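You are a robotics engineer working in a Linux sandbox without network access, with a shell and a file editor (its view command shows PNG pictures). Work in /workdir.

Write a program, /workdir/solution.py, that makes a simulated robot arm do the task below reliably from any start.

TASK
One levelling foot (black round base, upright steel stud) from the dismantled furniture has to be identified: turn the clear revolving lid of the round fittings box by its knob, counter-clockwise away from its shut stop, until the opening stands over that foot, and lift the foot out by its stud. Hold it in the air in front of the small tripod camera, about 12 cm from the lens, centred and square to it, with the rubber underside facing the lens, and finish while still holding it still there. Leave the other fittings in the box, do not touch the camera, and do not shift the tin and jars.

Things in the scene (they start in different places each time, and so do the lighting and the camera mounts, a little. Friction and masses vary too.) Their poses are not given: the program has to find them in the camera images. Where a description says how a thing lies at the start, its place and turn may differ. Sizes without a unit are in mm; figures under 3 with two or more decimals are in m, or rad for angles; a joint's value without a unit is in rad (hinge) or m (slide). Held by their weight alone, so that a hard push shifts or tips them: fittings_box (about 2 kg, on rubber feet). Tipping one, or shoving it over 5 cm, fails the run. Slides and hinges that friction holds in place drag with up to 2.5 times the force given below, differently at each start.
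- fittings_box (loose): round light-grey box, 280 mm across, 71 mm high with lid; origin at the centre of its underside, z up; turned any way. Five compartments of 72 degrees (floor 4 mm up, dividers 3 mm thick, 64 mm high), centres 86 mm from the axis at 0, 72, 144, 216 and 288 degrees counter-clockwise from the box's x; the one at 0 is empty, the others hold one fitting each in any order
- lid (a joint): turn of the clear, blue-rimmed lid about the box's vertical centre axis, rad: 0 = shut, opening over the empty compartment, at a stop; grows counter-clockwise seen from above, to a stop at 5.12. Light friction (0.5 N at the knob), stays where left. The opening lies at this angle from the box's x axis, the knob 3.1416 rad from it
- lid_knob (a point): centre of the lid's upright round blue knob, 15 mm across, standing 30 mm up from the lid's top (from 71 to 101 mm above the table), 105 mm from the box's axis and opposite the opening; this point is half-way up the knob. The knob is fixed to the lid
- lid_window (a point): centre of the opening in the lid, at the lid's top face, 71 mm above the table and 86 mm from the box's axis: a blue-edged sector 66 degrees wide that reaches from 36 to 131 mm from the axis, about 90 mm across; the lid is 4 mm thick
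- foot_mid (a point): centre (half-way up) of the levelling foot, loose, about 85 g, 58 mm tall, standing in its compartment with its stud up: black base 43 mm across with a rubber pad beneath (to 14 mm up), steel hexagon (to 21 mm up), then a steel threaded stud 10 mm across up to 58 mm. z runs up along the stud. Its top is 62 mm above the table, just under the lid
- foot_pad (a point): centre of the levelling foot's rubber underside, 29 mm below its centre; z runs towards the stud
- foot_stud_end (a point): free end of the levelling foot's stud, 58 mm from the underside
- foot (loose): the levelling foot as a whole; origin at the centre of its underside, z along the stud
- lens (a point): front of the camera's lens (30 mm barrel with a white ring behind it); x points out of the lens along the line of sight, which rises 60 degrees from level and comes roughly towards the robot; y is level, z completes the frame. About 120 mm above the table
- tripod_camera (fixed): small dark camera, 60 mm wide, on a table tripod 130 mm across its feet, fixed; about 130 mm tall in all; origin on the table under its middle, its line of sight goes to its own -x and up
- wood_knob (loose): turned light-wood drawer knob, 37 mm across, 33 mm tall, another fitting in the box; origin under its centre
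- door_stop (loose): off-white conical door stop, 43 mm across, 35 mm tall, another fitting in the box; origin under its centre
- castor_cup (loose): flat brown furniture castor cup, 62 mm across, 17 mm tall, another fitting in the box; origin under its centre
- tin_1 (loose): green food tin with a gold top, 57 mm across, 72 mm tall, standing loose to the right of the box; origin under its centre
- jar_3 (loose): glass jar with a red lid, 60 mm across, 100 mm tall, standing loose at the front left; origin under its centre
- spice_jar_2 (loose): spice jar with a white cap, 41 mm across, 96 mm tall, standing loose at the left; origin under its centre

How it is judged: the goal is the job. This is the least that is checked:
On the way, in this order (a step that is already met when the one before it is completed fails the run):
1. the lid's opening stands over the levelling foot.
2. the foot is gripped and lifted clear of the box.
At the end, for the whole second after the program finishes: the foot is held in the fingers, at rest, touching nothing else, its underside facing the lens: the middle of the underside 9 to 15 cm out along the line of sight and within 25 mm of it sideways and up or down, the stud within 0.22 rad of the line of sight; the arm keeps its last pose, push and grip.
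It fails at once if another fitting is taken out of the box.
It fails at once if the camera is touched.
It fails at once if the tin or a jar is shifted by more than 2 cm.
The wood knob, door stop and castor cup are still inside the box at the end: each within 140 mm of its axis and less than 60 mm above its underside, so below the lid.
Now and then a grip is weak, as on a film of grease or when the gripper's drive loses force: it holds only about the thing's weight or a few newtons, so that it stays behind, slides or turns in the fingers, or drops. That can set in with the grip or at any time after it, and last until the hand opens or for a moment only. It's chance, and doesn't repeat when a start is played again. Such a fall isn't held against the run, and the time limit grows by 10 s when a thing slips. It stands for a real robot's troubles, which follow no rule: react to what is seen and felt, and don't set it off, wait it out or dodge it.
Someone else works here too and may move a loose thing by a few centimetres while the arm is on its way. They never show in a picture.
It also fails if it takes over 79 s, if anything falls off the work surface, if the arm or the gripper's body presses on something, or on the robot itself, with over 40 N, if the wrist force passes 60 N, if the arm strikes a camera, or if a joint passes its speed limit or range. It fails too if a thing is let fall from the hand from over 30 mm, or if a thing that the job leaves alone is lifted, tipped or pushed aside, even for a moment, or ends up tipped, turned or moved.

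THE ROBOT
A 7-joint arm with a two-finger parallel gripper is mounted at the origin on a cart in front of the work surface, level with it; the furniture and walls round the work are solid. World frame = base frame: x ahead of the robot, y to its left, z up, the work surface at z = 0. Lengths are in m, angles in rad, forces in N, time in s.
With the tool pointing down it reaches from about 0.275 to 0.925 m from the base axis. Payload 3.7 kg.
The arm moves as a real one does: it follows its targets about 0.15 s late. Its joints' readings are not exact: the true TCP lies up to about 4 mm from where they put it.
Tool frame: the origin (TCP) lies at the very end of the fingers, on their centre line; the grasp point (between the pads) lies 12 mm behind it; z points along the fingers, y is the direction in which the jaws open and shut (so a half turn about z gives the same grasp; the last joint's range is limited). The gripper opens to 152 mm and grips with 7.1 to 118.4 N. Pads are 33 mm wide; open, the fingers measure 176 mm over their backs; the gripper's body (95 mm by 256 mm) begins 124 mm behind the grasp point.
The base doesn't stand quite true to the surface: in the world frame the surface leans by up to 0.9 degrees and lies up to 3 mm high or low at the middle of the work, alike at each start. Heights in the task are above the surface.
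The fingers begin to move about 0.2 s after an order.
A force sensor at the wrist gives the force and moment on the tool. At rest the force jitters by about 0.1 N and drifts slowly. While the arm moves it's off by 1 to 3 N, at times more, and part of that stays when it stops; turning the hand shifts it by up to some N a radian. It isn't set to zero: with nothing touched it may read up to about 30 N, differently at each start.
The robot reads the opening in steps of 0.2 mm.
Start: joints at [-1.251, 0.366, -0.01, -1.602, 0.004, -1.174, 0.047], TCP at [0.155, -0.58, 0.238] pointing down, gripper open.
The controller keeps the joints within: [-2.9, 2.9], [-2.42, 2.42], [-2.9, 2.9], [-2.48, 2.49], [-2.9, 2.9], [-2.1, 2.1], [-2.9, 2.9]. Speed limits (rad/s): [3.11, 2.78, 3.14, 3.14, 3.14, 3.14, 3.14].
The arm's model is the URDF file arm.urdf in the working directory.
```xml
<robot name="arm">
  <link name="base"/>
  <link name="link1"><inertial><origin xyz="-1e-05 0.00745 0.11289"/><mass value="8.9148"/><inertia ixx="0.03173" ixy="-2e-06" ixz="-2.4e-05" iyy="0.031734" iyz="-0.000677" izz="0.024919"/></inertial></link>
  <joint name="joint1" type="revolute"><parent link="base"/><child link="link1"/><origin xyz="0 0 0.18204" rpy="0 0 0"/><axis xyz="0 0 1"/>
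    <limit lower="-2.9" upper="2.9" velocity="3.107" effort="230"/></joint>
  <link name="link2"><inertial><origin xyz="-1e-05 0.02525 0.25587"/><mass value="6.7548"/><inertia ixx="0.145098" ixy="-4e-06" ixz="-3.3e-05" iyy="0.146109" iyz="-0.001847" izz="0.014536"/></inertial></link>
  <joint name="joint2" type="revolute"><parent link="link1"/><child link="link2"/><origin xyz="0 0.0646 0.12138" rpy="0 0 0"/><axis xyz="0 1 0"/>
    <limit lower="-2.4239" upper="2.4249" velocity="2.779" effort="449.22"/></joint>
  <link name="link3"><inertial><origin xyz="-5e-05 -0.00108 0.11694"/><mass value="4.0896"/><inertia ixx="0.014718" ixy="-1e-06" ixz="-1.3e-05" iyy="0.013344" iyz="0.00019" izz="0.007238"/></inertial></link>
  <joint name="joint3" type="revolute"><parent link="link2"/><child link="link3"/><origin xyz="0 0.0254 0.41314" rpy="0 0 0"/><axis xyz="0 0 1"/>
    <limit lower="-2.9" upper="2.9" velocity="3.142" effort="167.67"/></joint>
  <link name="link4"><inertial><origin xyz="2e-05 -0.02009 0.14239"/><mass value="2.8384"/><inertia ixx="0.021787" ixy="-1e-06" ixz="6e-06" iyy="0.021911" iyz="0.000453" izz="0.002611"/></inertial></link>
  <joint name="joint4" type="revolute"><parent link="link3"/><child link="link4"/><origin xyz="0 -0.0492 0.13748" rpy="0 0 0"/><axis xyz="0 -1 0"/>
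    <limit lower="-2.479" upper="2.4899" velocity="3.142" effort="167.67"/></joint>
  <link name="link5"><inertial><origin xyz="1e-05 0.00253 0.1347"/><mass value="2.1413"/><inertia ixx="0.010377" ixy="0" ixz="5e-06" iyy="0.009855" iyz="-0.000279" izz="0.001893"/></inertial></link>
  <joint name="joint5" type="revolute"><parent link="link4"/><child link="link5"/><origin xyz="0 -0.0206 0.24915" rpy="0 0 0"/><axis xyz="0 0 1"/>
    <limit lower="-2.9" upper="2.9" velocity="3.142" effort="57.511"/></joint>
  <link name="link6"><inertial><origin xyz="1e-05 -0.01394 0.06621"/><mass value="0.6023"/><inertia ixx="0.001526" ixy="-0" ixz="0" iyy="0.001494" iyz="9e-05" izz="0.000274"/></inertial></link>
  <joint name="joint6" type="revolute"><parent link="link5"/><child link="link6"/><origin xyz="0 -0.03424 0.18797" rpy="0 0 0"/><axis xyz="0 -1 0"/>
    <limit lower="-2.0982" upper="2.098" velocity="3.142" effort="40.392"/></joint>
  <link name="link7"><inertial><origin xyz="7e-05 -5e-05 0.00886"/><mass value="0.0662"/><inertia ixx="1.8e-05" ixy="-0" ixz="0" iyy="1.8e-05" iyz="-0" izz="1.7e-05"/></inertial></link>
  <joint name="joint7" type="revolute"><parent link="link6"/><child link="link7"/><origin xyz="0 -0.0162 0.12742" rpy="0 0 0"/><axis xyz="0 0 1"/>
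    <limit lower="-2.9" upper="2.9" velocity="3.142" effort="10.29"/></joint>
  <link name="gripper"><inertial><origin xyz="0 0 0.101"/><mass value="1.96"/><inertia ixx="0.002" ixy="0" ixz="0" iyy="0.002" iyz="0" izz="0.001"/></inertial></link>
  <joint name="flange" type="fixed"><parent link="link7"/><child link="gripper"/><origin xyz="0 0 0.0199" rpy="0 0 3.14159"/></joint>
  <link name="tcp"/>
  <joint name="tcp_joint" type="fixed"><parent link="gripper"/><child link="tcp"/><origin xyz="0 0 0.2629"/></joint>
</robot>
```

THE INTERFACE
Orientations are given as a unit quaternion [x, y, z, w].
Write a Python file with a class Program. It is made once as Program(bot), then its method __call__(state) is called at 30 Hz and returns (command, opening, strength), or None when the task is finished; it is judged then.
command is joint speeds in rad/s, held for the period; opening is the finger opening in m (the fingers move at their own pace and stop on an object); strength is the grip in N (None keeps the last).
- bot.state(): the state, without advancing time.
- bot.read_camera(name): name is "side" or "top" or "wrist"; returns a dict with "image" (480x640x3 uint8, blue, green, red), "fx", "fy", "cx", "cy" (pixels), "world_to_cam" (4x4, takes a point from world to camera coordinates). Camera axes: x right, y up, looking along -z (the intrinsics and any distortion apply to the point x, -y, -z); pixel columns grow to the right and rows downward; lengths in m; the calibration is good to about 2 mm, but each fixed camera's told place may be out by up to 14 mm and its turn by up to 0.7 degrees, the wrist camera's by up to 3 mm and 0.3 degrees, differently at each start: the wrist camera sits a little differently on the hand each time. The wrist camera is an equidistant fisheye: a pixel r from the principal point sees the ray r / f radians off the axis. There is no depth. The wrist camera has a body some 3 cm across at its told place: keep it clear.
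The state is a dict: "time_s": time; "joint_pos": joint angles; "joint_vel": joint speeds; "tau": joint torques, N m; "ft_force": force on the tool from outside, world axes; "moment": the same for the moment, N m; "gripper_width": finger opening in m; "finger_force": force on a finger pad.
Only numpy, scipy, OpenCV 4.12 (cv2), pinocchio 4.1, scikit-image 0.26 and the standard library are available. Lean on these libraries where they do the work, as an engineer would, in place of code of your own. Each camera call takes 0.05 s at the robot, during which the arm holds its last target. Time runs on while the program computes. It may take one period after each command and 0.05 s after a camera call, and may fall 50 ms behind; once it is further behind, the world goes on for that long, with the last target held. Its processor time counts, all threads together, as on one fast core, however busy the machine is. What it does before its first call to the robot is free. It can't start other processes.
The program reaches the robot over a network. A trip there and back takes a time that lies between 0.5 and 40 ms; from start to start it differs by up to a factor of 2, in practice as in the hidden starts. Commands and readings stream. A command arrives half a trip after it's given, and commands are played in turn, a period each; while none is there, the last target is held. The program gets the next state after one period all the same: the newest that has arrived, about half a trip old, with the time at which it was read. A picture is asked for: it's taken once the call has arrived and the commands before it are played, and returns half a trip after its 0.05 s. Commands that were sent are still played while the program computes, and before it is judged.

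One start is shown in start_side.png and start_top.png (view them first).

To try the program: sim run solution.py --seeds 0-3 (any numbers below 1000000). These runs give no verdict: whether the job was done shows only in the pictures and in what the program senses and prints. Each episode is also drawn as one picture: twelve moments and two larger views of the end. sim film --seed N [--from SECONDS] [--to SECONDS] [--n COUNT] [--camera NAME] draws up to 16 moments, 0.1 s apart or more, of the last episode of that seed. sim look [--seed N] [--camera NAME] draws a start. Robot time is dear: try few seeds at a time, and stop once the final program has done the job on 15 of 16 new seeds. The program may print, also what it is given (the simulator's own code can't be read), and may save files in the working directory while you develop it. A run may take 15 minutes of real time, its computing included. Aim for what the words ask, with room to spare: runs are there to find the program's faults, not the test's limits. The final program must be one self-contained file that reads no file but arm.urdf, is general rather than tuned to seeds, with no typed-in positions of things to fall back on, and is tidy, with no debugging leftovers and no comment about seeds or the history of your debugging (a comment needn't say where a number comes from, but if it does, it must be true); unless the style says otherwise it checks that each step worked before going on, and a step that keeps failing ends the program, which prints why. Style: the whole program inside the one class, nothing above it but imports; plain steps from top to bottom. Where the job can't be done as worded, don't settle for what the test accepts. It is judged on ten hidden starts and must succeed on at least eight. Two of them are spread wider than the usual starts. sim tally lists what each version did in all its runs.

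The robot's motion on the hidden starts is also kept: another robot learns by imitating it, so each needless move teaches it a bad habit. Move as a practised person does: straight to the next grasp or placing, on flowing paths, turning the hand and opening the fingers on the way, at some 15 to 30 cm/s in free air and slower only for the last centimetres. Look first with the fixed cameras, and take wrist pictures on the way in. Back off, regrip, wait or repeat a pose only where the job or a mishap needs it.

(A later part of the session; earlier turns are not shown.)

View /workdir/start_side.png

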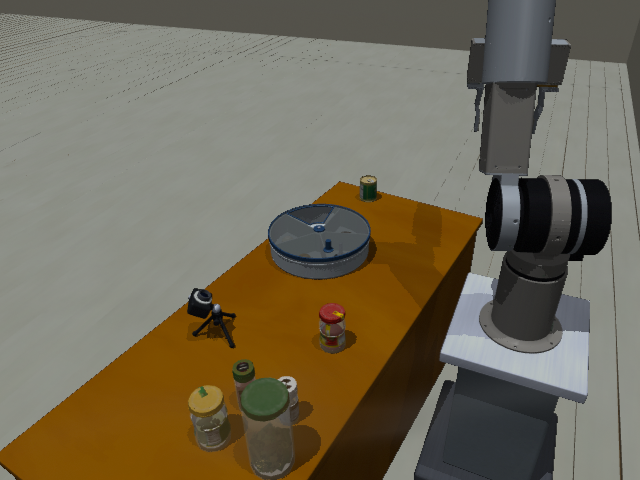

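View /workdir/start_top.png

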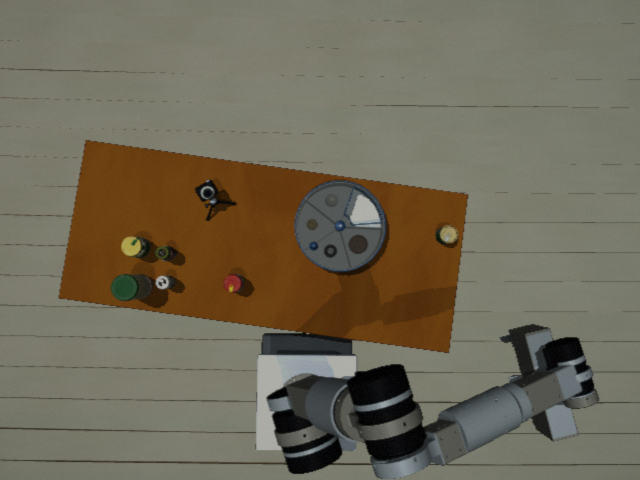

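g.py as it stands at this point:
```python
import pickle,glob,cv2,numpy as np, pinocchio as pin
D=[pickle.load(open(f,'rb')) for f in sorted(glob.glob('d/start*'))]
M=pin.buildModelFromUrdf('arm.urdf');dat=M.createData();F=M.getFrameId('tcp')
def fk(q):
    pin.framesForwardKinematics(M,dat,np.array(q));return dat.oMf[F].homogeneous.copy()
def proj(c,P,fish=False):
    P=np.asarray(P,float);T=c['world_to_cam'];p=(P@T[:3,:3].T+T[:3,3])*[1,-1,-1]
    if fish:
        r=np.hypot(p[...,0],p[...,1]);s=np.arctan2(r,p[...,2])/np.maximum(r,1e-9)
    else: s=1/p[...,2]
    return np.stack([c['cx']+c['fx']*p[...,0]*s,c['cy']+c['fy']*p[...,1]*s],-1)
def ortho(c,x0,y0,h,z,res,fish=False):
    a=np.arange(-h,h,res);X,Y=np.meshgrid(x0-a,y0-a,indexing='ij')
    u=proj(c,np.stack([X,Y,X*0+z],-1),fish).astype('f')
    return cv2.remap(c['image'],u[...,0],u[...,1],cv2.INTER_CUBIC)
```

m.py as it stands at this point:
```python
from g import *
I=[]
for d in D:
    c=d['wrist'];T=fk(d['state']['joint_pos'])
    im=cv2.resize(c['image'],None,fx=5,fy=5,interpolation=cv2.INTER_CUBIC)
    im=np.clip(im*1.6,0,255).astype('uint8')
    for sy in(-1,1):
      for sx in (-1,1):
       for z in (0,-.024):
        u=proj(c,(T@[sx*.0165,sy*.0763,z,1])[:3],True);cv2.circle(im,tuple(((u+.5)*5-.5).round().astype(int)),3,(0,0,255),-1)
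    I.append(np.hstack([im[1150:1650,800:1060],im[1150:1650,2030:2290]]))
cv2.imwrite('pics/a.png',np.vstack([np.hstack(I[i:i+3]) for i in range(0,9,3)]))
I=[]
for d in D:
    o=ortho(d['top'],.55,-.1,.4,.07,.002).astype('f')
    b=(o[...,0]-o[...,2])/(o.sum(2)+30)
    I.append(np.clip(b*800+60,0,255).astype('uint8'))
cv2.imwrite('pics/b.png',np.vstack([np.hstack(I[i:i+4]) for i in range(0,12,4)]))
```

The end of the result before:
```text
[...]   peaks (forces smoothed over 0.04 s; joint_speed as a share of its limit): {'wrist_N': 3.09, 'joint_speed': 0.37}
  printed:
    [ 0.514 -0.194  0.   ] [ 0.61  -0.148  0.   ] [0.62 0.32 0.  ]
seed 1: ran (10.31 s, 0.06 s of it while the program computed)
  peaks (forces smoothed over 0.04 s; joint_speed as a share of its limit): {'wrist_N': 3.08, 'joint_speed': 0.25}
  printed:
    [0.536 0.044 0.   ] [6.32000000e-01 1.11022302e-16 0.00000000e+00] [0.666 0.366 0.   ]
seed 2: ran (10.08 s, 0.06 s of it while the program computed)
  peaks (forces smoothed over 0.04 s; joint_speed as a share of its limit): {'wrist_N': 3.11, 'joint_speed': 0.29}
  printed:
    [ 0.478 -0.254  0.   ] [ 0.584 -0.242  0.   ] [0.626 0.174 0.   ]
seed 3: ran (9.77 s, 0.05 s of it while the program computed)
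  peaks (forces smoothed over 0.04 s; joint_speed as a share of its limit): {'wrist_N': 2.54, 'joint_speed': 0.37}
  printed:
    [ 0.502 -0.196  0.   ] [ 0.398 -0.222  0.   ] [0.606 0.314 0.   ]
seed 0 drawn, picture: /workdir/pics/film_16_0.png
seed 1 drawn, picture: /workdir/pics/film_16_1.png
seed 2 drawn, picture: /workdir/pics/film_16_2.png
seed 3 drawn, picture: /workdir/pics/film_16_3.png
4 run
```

```bash
cd /workdir; cat > m.py <<'E'
from g import *
S=[pickle.load(open(f,'rb')) for f in sorted(glob.glob('w/s_*'))]
for k in (0,3):
    I=[c['image'][:330].copy() for c in S[k][0] if c['name']=='wrist'][1:]
    print([c['tag'] for c in S[k][0]])
    cv2.imwrite(f'pics/w{k}.png',np.vstack([np.hstack(I[i:i+3]) for i in range(0,15,3)]))
E
python3 m.py
```

View /workdir/pics/w0.png

View /workdir/pics/w3.png

View /workdir/pics/film_16_0.png

```text
['start', 'start', 'start', 'knob0.35', 'knob0.25', 'knob0.15', 'knob0.08', 'knob0.04', 'knobstill', 'foot0.2', 'foot0.12', 'foot0.06', 'footstill', 'lens0.3', 'lens0.2', 'lens0.12', 'lens0.06', 'lensstill', 'end', 'end']
['start', 'start', 'start', 'knob0.35', 'knob0.25', 'knob0.15', 'knob0.08', 'knob0.04', 'knobstill', 'foot0.2', 'foot0.12', 'foot0.06', 'footstill', 'lens0.3', 'lens0.2', 'lens0.12', 'lens0.06', 'lensstill', 'end', 'end']
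```

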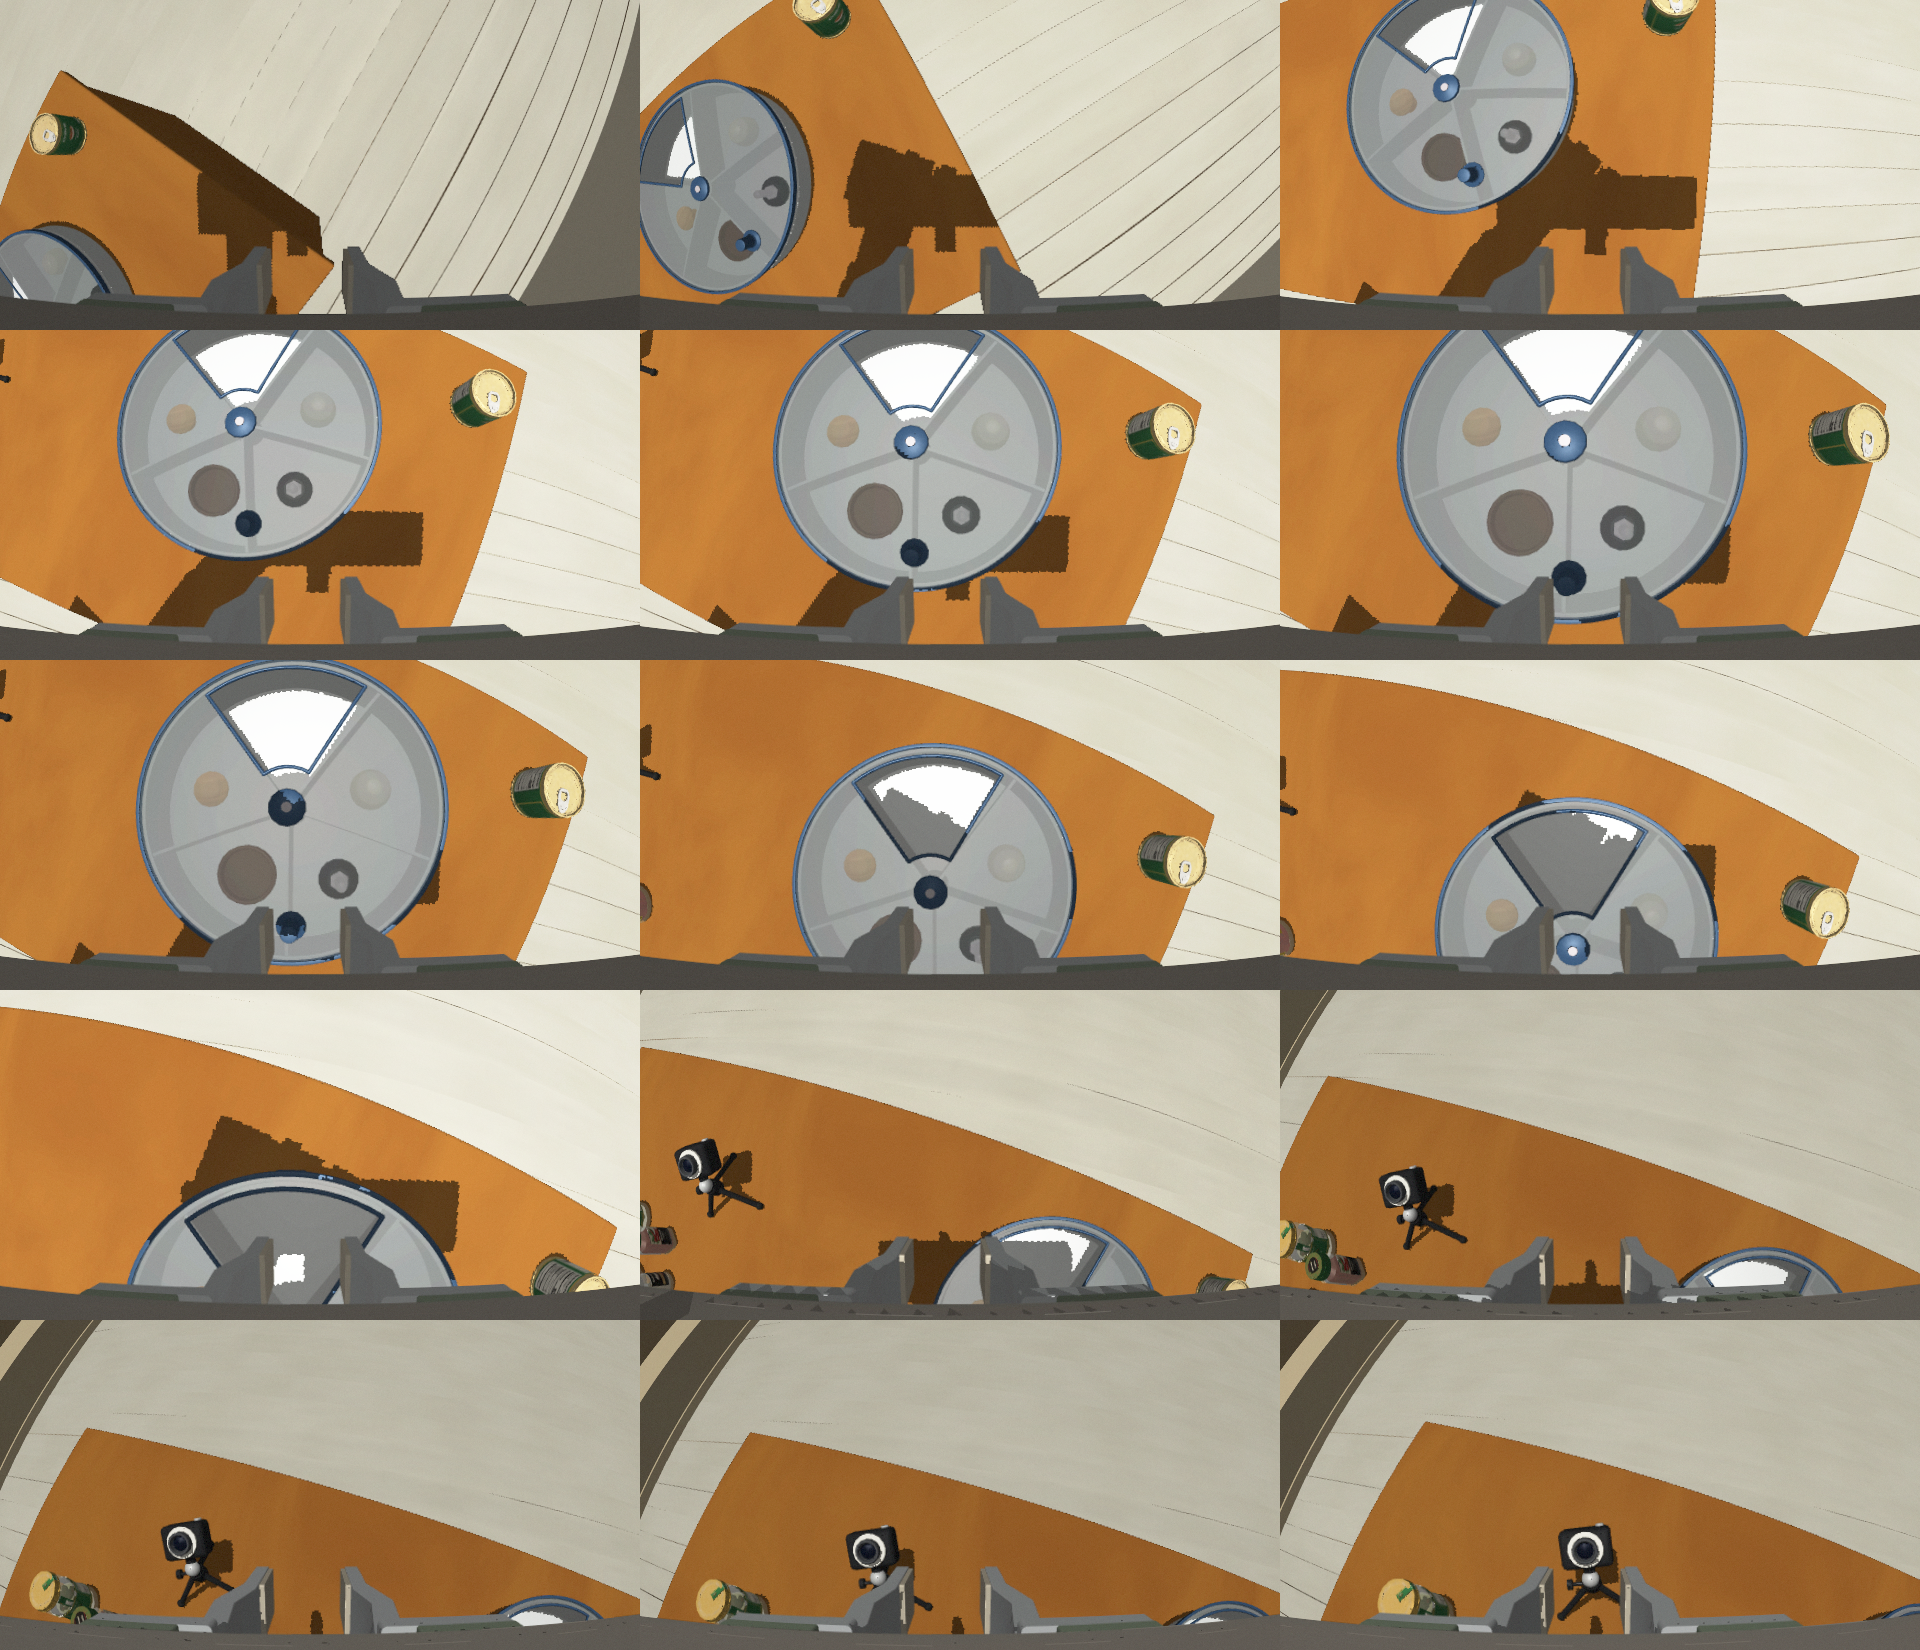

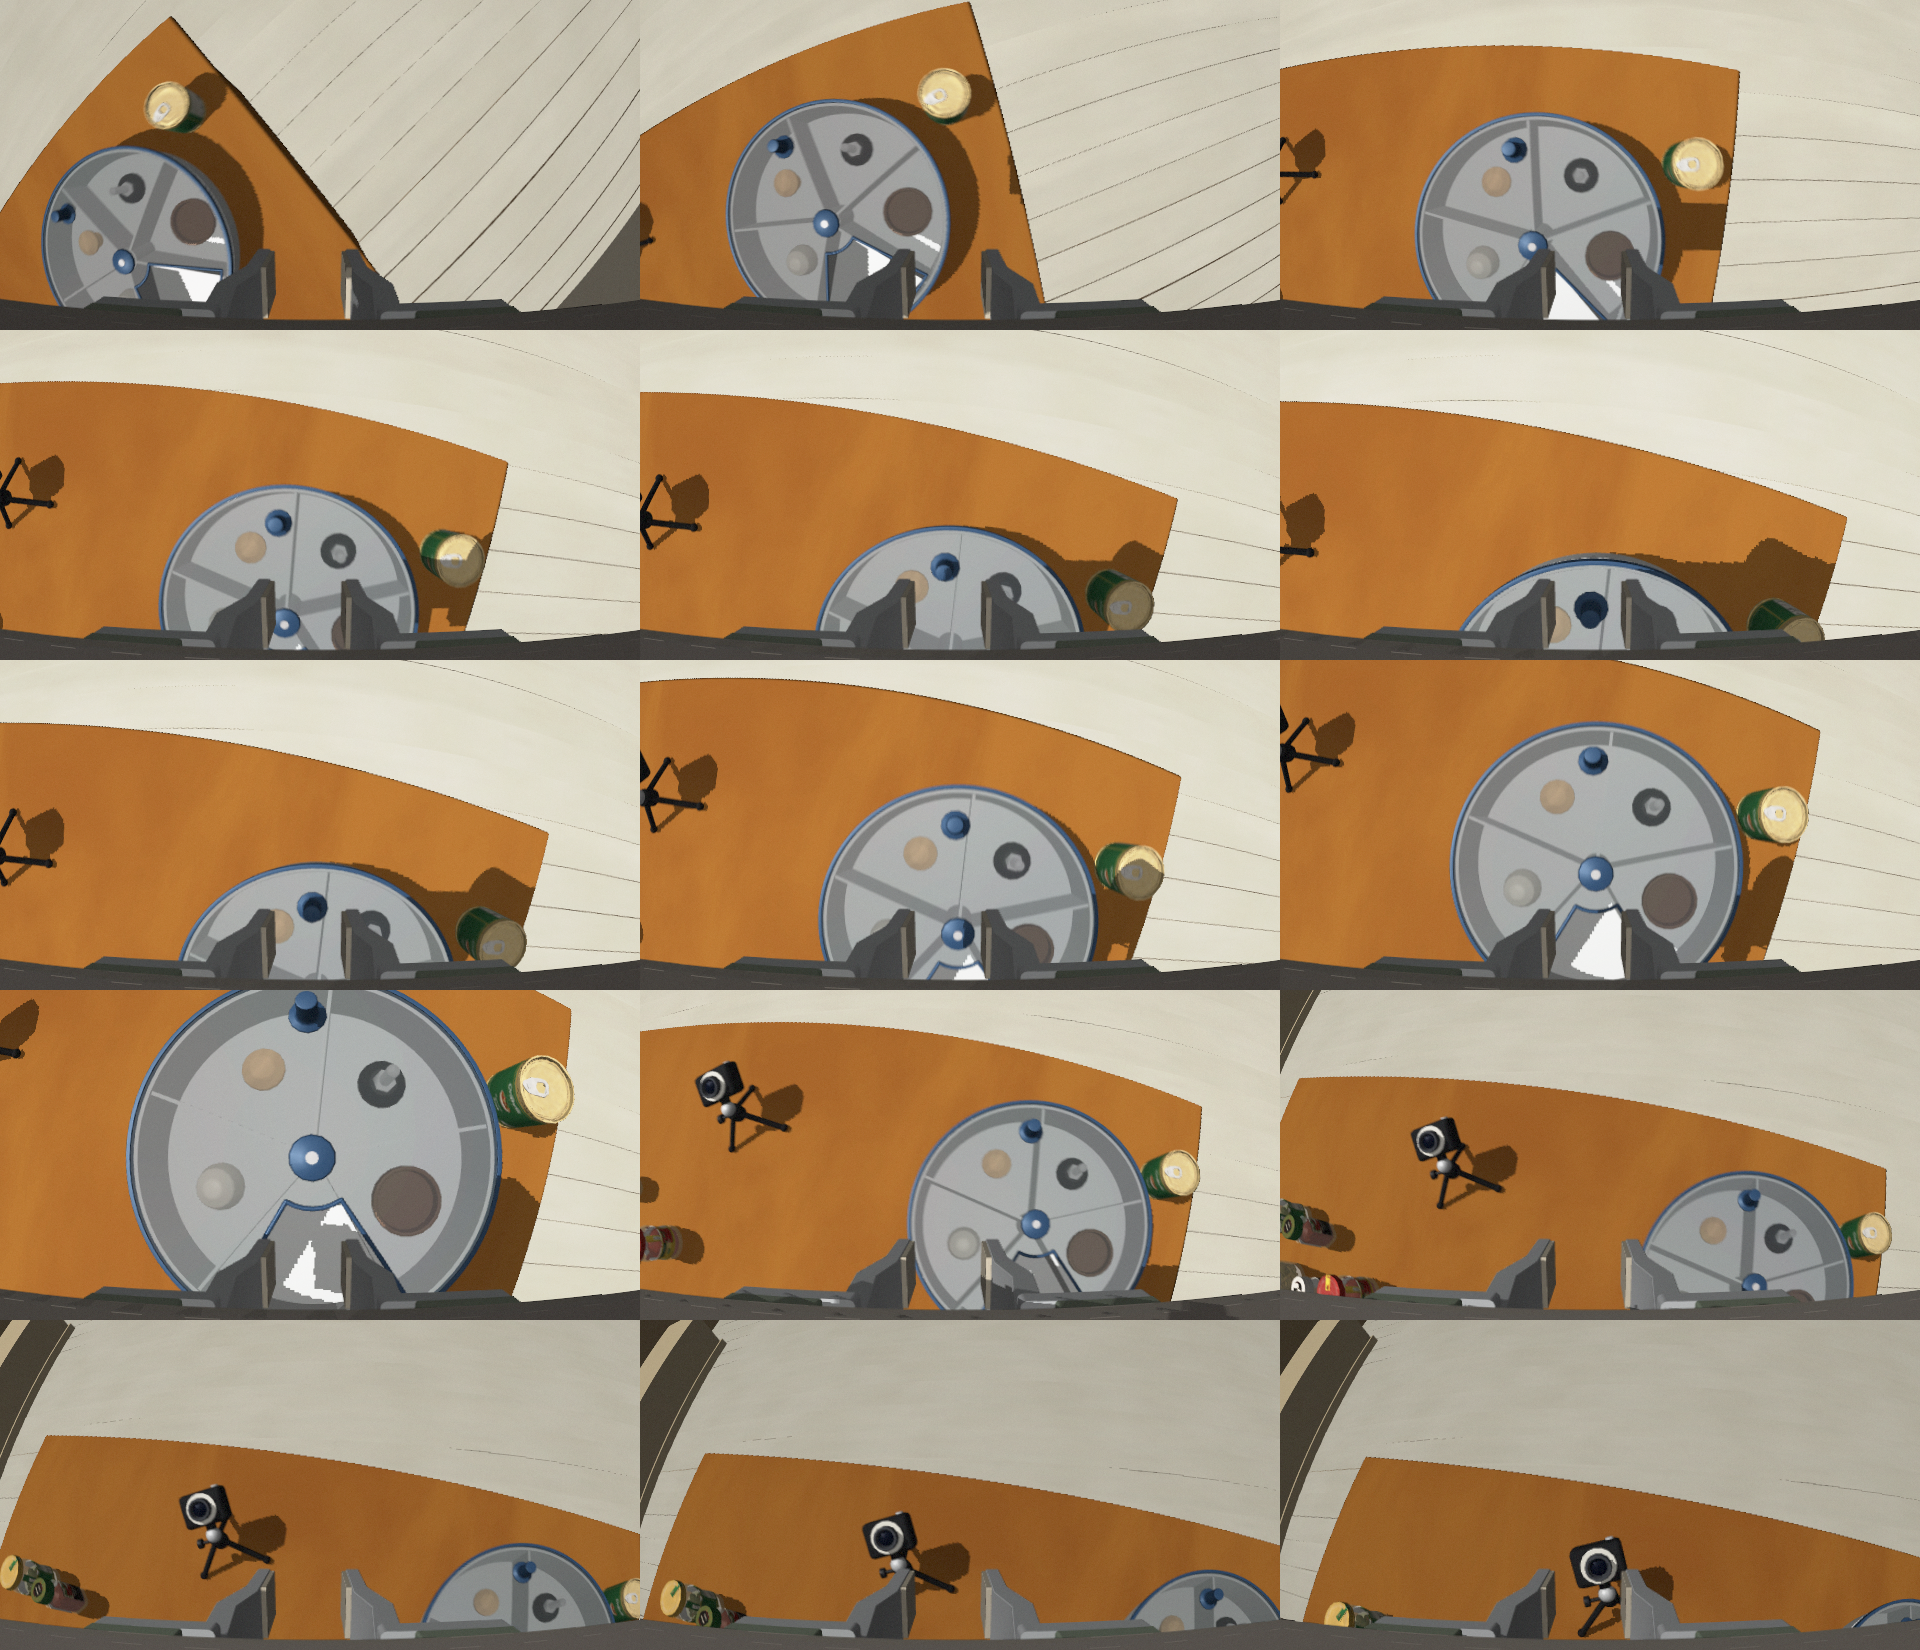

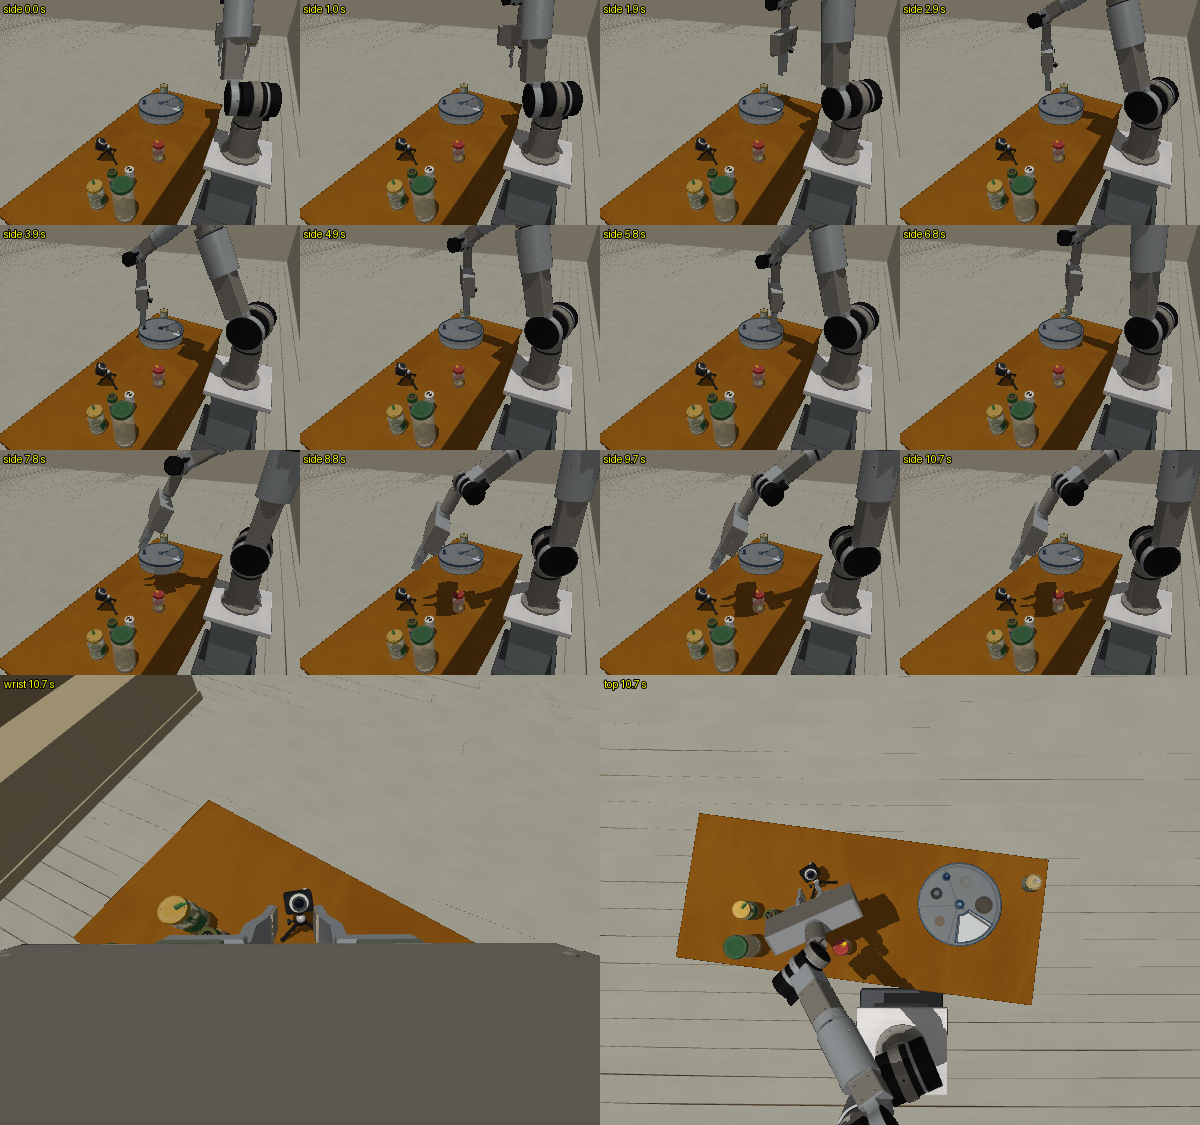

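```bash
cd /workdir; cat > m.py <<'E'
from g import *
S=[pickle.load(open(f,'rb')) for f in sorted(glob.glob('w/s_*'))]
def P(k,t): return [c for c in S[k][0] if c['tag']==t][0]
def crop(c,u,v,h=45,f=8):
    return cv2.resize(c['image'][v-h:v+h,u-h:u+h],None,fx=f,fy=f,interpolation=cv2.INTER_CUBIC)
a=np.hstack([crop(P(0,'lens0.3'),75,188,50,8),crop(P(0,'lensstill'),305,250,50,8)])
b=np.hstack([crop(P(3,'lens0.3'),100,115,50,8),crop(P(3,'lens0.12'),225,205,50,8)])
cv2.imwrite('pics/a.png',np.vstack([a,b]))
a=np.hstack([crop(P(3,'footstill'),345,65,65,6),crop(P(0,'knob0.25'),120,220,65,6)])
cv2.imwrite('pics/b.png',a)
pics,log=S[0]
t=np.array([s['time_s'] for s,q in log]);print(np.round(np.diff(t),3)[:120])
for i in range(0,len(log),8):
    s,q=log[i];print(round(s['time_s'],2),((fk(q)-fk(s['joint_pos']))[:3,3]*1e3).round(1),(s['ft_force']-log[0][0]['ft_force']).round(1),s['gripper_width'])
E
python3 m.py
```

View /workdir/pics/a.png

View /workdir/pics/b.png

```text
[0.233 0.033 0.033 0.033 0.033 0.033 0.033 0.033 0.033 0.033 0.033 0.033
 0.033 0.033 0.033 0.033 0.033 0.033 0.033 0.033 0.033 0.033 0.083 0.033
 0.033 0.033 0.033 0.033 0.033 0.033 0.033 0.033 0.083 0.033 0.033 0.033
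 0.033 0.033 0.033 0.033 0.033 0.033 0.033 0.092 0.033 0.033 0.033 0.033
 0.033 0.033 0.033 0.083 0.033 0.033 0.033 0.033 0.083 0.033 0.033 0.033
 0.033 0.033 0.033 0.033 0.033 0.033 0.033 0.033 0.033 0.033 0.033 0.033
 0.033 0.033 0.033 0.033 0.033 0.033 0.033 0.083 0.033 0.033 0.033 0.033
 0.033 0.033 0.033 0.033 0.033 0.033 0.033 0.033 0.033 0.033 0.033 0.083
 0.033 0.033 0.033 0.033 0.033 0.033 0.033 0.033 0.083 0.033 0.033 0.033
 0.033 0.033 0.083 0.033 0.033 0.033 0.033 0.033 0.033 0.033 0.033 0.033]
0.0 [0. 0. 0.] [0. 0. 0.] 0.152582
0.47 [11.3 17.6 -0.8] [-1.1 -3.   0.2] 0.144878
0.73 [22.1 32.2 -0.3] [-1.1  0.5 -0.1] 0.086884
1.05 [15.4 24.5 -3.3] [ 0.5  2.6 -2.2] 0.045154
1.32 [22.  33.8 -5.4] [-0.8  0.   0.8] 0.04494
1.63 [21.4 33.1 -9.8] [-2.3 -1.9  1. ] 0.04494
1.96 [ 17.8  28.5 -18.4] [-0.2 -3.3  0.4] 0.04494
2.27 [  5.8  13.7 -30. ] [0.6 0.5 0.4] 0.04494
2.59 [ -2.5   0.6 -19.2] [ 0.2 -0.  -2.2] 0.04494
2.86 [-0.6  0.6 -2.1] [-0.4 -0.5 -0.5] 0.04494
3.17 [ 3.4 -0.3  1.3] [-1.3  0.4 -0.4] 0.04494
3.44 [ 7.7  1.7 22.1] [-3.   0.1 -1.8] 0.04494
3.76 [24.7 10.3  7.9] [0.6 0.2 2.8] 0.04494
4.03 [38.6 12.2 -5.4] [-0.2 -1.5  0.8] 0.04494
4.39 [ 13.6   2.7 -22.6] [-0.   0.3 -0.5] 0.04494
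4.66 [ -2.7  -0.4 -20.2] [-0.1  0.5 -0.4] 0.04494
4.92 [-1.7  2.  -3. ] [-0.9  0.1 -1.9] 0.04494
5.19 [-0.7  1.3 -1.6] [-1.  -0.1  0. ] 0.04494
5.51 [ 3.   0.8 22.6] [-1.8 -0.3 -3.4] 0.04494
5.78 [-1.3 16.2 36.9] [ 0.5 -2.  -0.2] 0.04494
6.04 [-11.1  35.1  19.2] [-0.8 -2.8  2.6] 0.04494
6.31 [-8.3 41.3  7.6] [-2.6  1.3 -0.5] 0.04494
6.62 [-8.3 43.1  0.1] [0.2 0.7 1. ] 0.04494
6.94 [-7.8 38.4 -4.6] [-0.4 -0.8  0. ] 0.04494
7.27 [-6.6 33.6 -6.1] [-1.3 -0.2 -1.2] 0.04494
7.58 [ -6.4  26.2 -12.4] [-0.8 -0.5 -0.5] 0.04494
7.85 [-2.4 14.1 -9.1] [-1.6 -2.   0.2] 0.04494
8.12 [ 1.9  1.1 -3.1] [-0.9 -0.4  0.1] 0.04494
```

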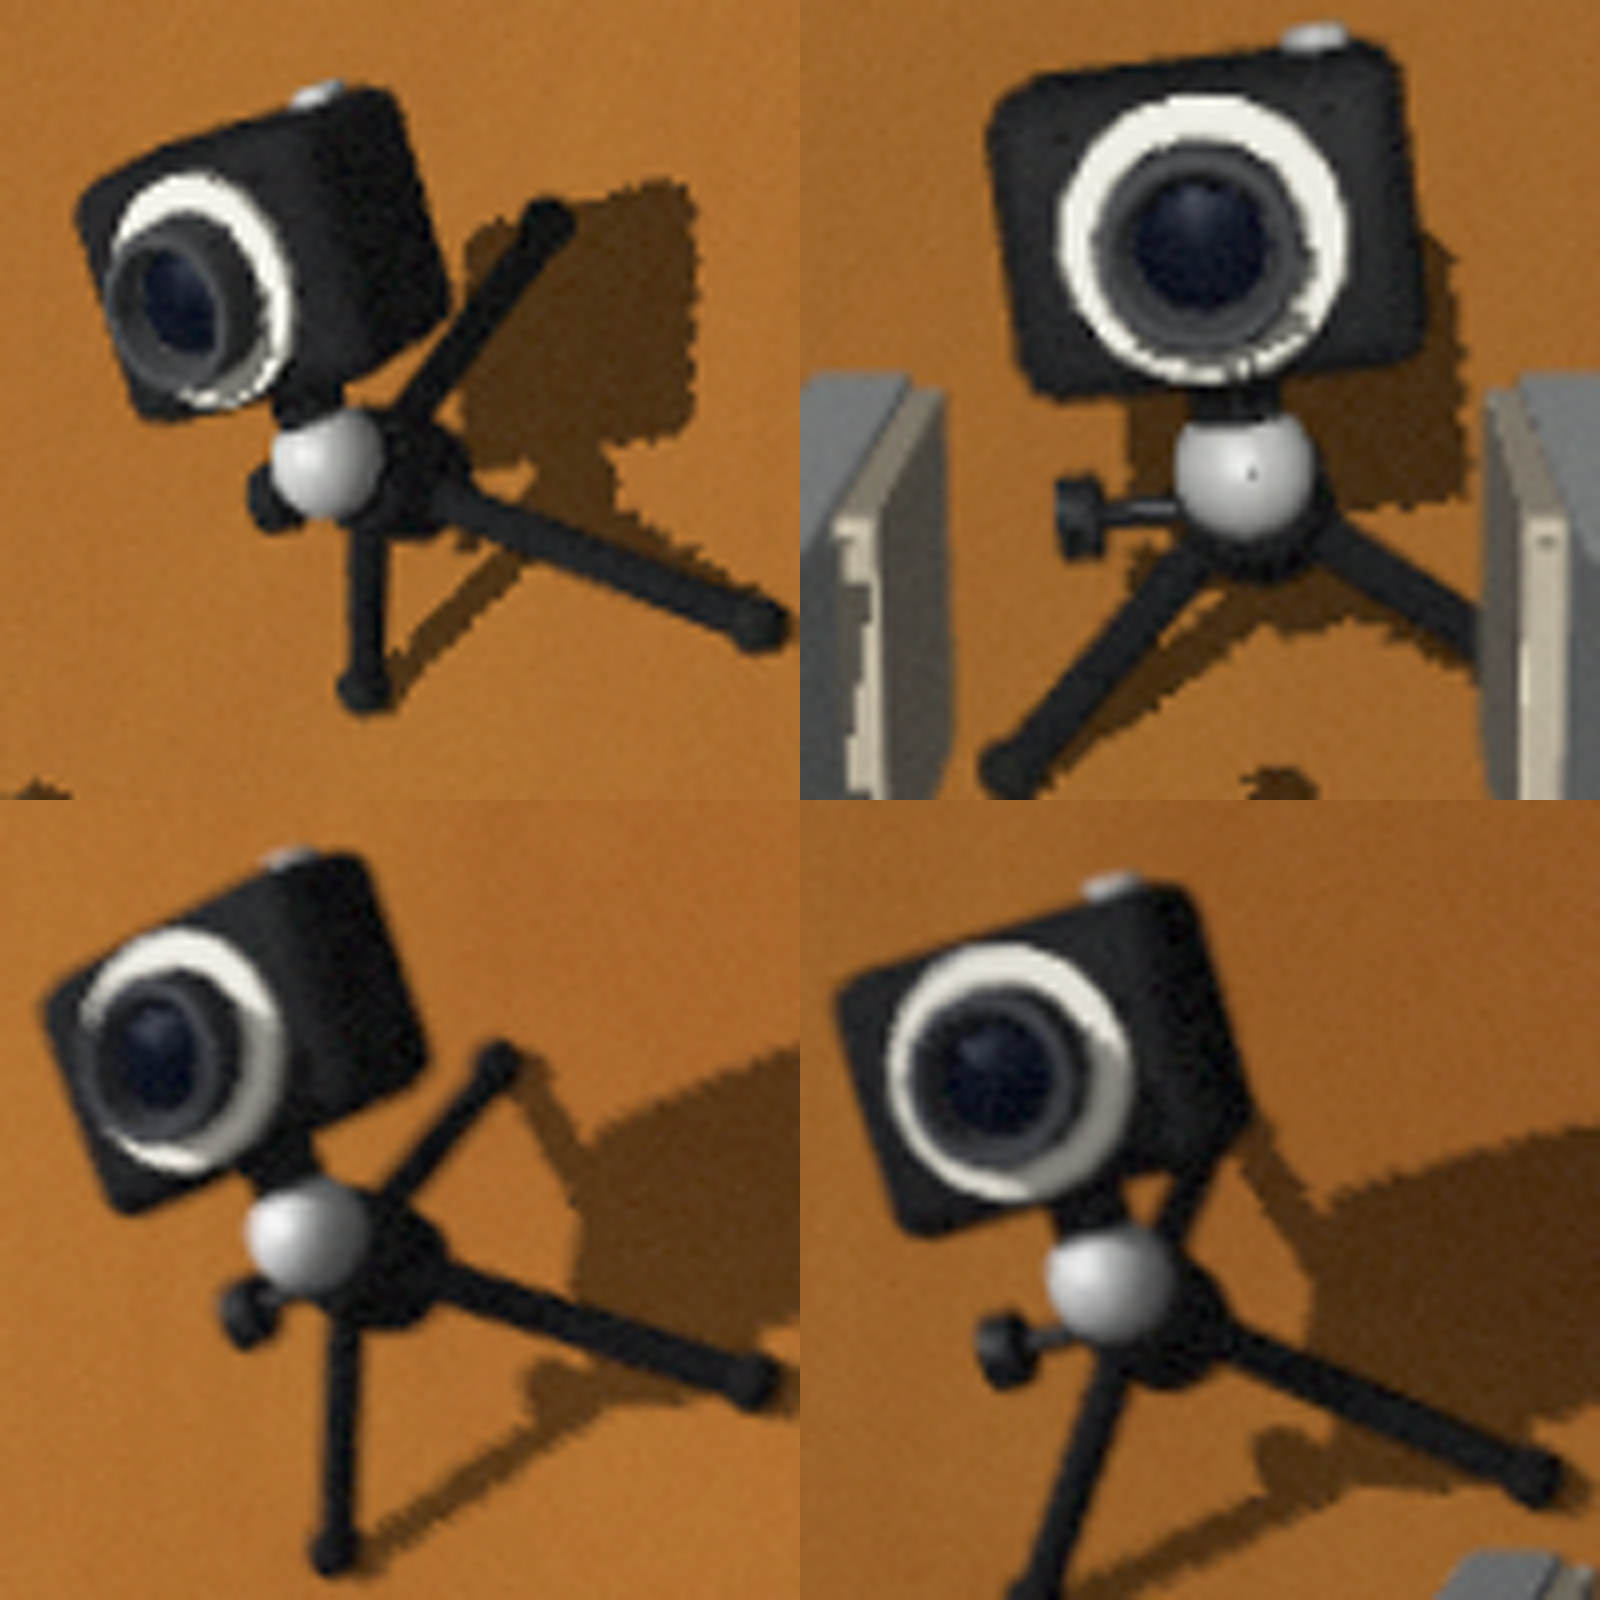

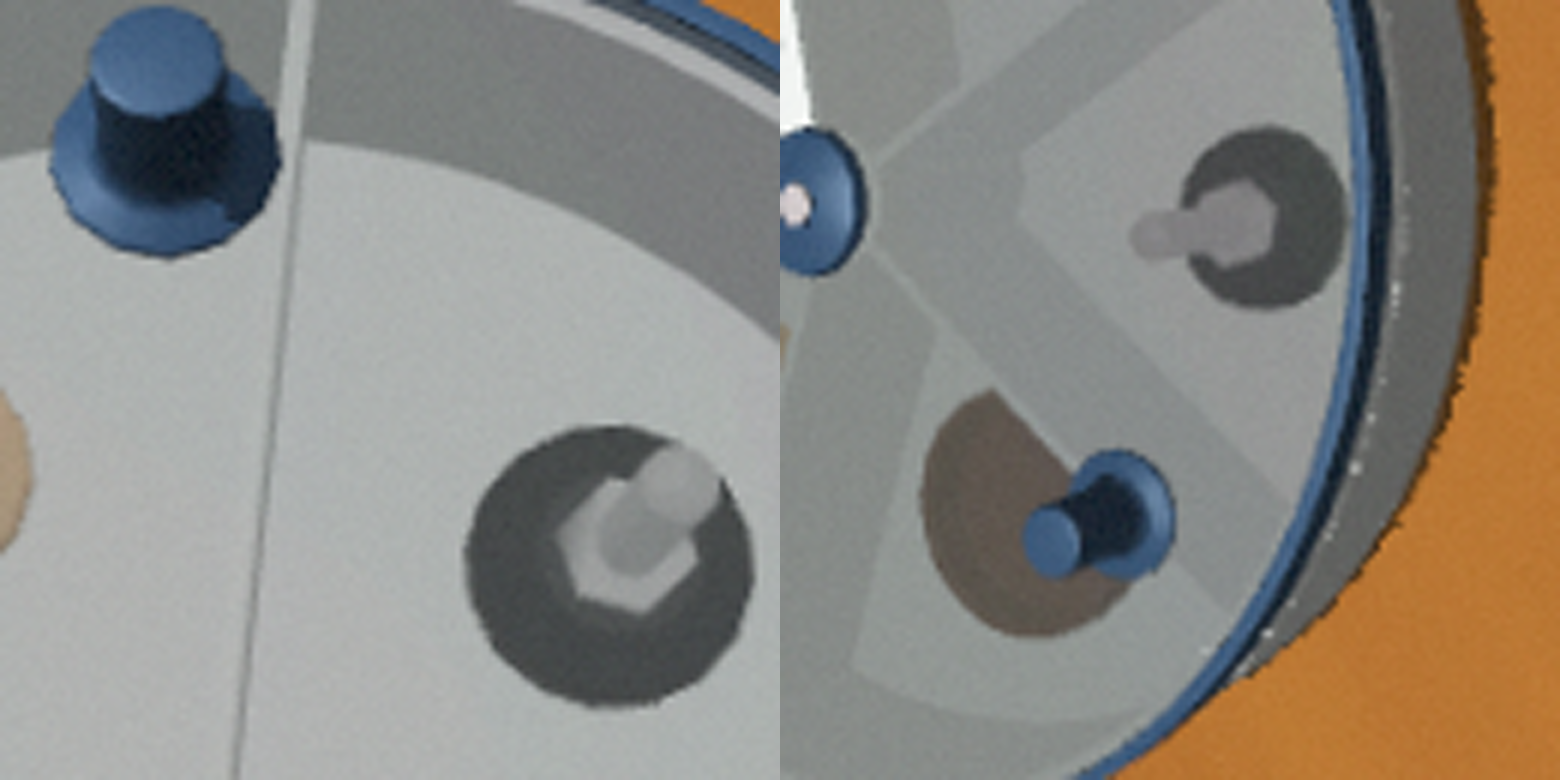

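```bash
cd /workdir; cat > m.py <<'E'
from g import *
np.set_printoptions(precision=1,suppress=True)
S=[pickle.load(open(f,'rb')) for f in sorted(glob.glob('w/s_*'))]
def P(k,t): return [c for c in S[k][0] if c['tag']==t][0]
def ray(c,o,p):
    u=np.array(o)-50+(np.array(p)+.5)/8-.5;d=(u-[c['cx'],c['cy']])/c['fx'];r=np.linalg.norm(d);d=np.r_[d/r*np.sin(r),np.cos(r)]*[1,-1,-1]
    T=np.linalg.inv(c['world_to_cam']);return T[:3,3],T[:3,:3]@d
def tri(R):
    A=sum(np.eye(3)-np.outer(d,d) for o,d in R);b=sum((np.eye(3)-np.outer(d,d))@o for o,d in R);x=np.linalg.solve(A,b);return x*1e3,np.linalg.norm(np.cross(x-R[0][0],R[0][1]))*1e3
for k,ta,oa,tb,ob,pts in[(0,'lens0.3',(75,188),'lensstill',(305,250),dict(ball=((328,462),(444,468)),front=((168,305),(400,247)),ring=((200,290),(404,240)),btn=((317,95),(515,38)),f1=((364,688),(212,768)),f0=((548,222),),f2=((757,623),))),
 (3,'lens0.3',(100,115),'lens0.12',(225,205),dict(ball=((308,437),(312,483)),front=((148,263),(188,278)),ring=((182,250),(212,273)),btn=((290,60),(313,88)),f1=((333,753),(235,795)),f2=((752,587),(733,680)),f0=((497,262),)))]:
    for n,p in pts.items():
        if len(p)==2: print(n,*tri([ray(P(k,ta),oa,p[0]),ray(P(k,tb),ob,p[1])]))
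        else: o,d=ray(P(k,ta),oa,p[0]);print(n,(o+d*(.004-o[2])/d[2])*1e3)
for c in S[0][0]:
    if c['name']=='wrist': print(c['tag'],(np.linalg.inv(fk(c['state']['joint_pos']))@np.linalg.inv(c['world_to_cam']))[:3,3]*1e3)
E
python3 m.py
```

```text
ball [576.8 310.   77.1] 2.8233505427250685
front [594.7 317.1 121.4] 2.314628768786149
ring [598.6 318.5 113.1] 2.2854962726449135
btn [635.5 312.9 104. ] 2.4456843084526403
f1 [533.8 345.6   8.2] 2.7264881827130436
f0 [630.1 330.6   4. ]
f2 [565.1 254.1   4. ]
ball [577.4 151.5  79.8] 1.476843737213044
front [595.1 159.  123.4] 1.6723192677385086
ring [599.8 159.8 114.9] 1.277591601209825
btn [637.1 155.2 104.9] 1.0213834823714574
f1 [535.7 187.1  11.6] 2.5301560668241936
f2 [568.3  95.3  10.6] 1.5604726816426957
f0 [635.2 175.7   4. ]
start [  66.7    5.2 -241.6]
knob0.35 [  71.8   22.1 -241.5]
knob0.25 [  64.9   24.1 -242.6]
knob0.15 [  58.6   20.1 -244.8]
knob0.08 [  58.3   15.  -247. ]
knob0.04 [  61.    10.3 -248.9]
knobstill [  67.     5.5 -242.1]
foot0.2 [  57.5    4.3 -233.1]
foot0.12 [  52.9    5.3 -241.5]
foot0.06 [  57.3    5.9 -248.5]
footstill [  66.9    5.4 -241.9]
lens0.3 [  70.1   17.1 -236.9]
lens0.2 [  69.6   18.3 -240.2]
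lens0.12 [  68.3   18.4 -242.6]
lens0.06 [  66.3   17.6 -242.3]
lensstill [  66.7    5.3 -241.9]
```

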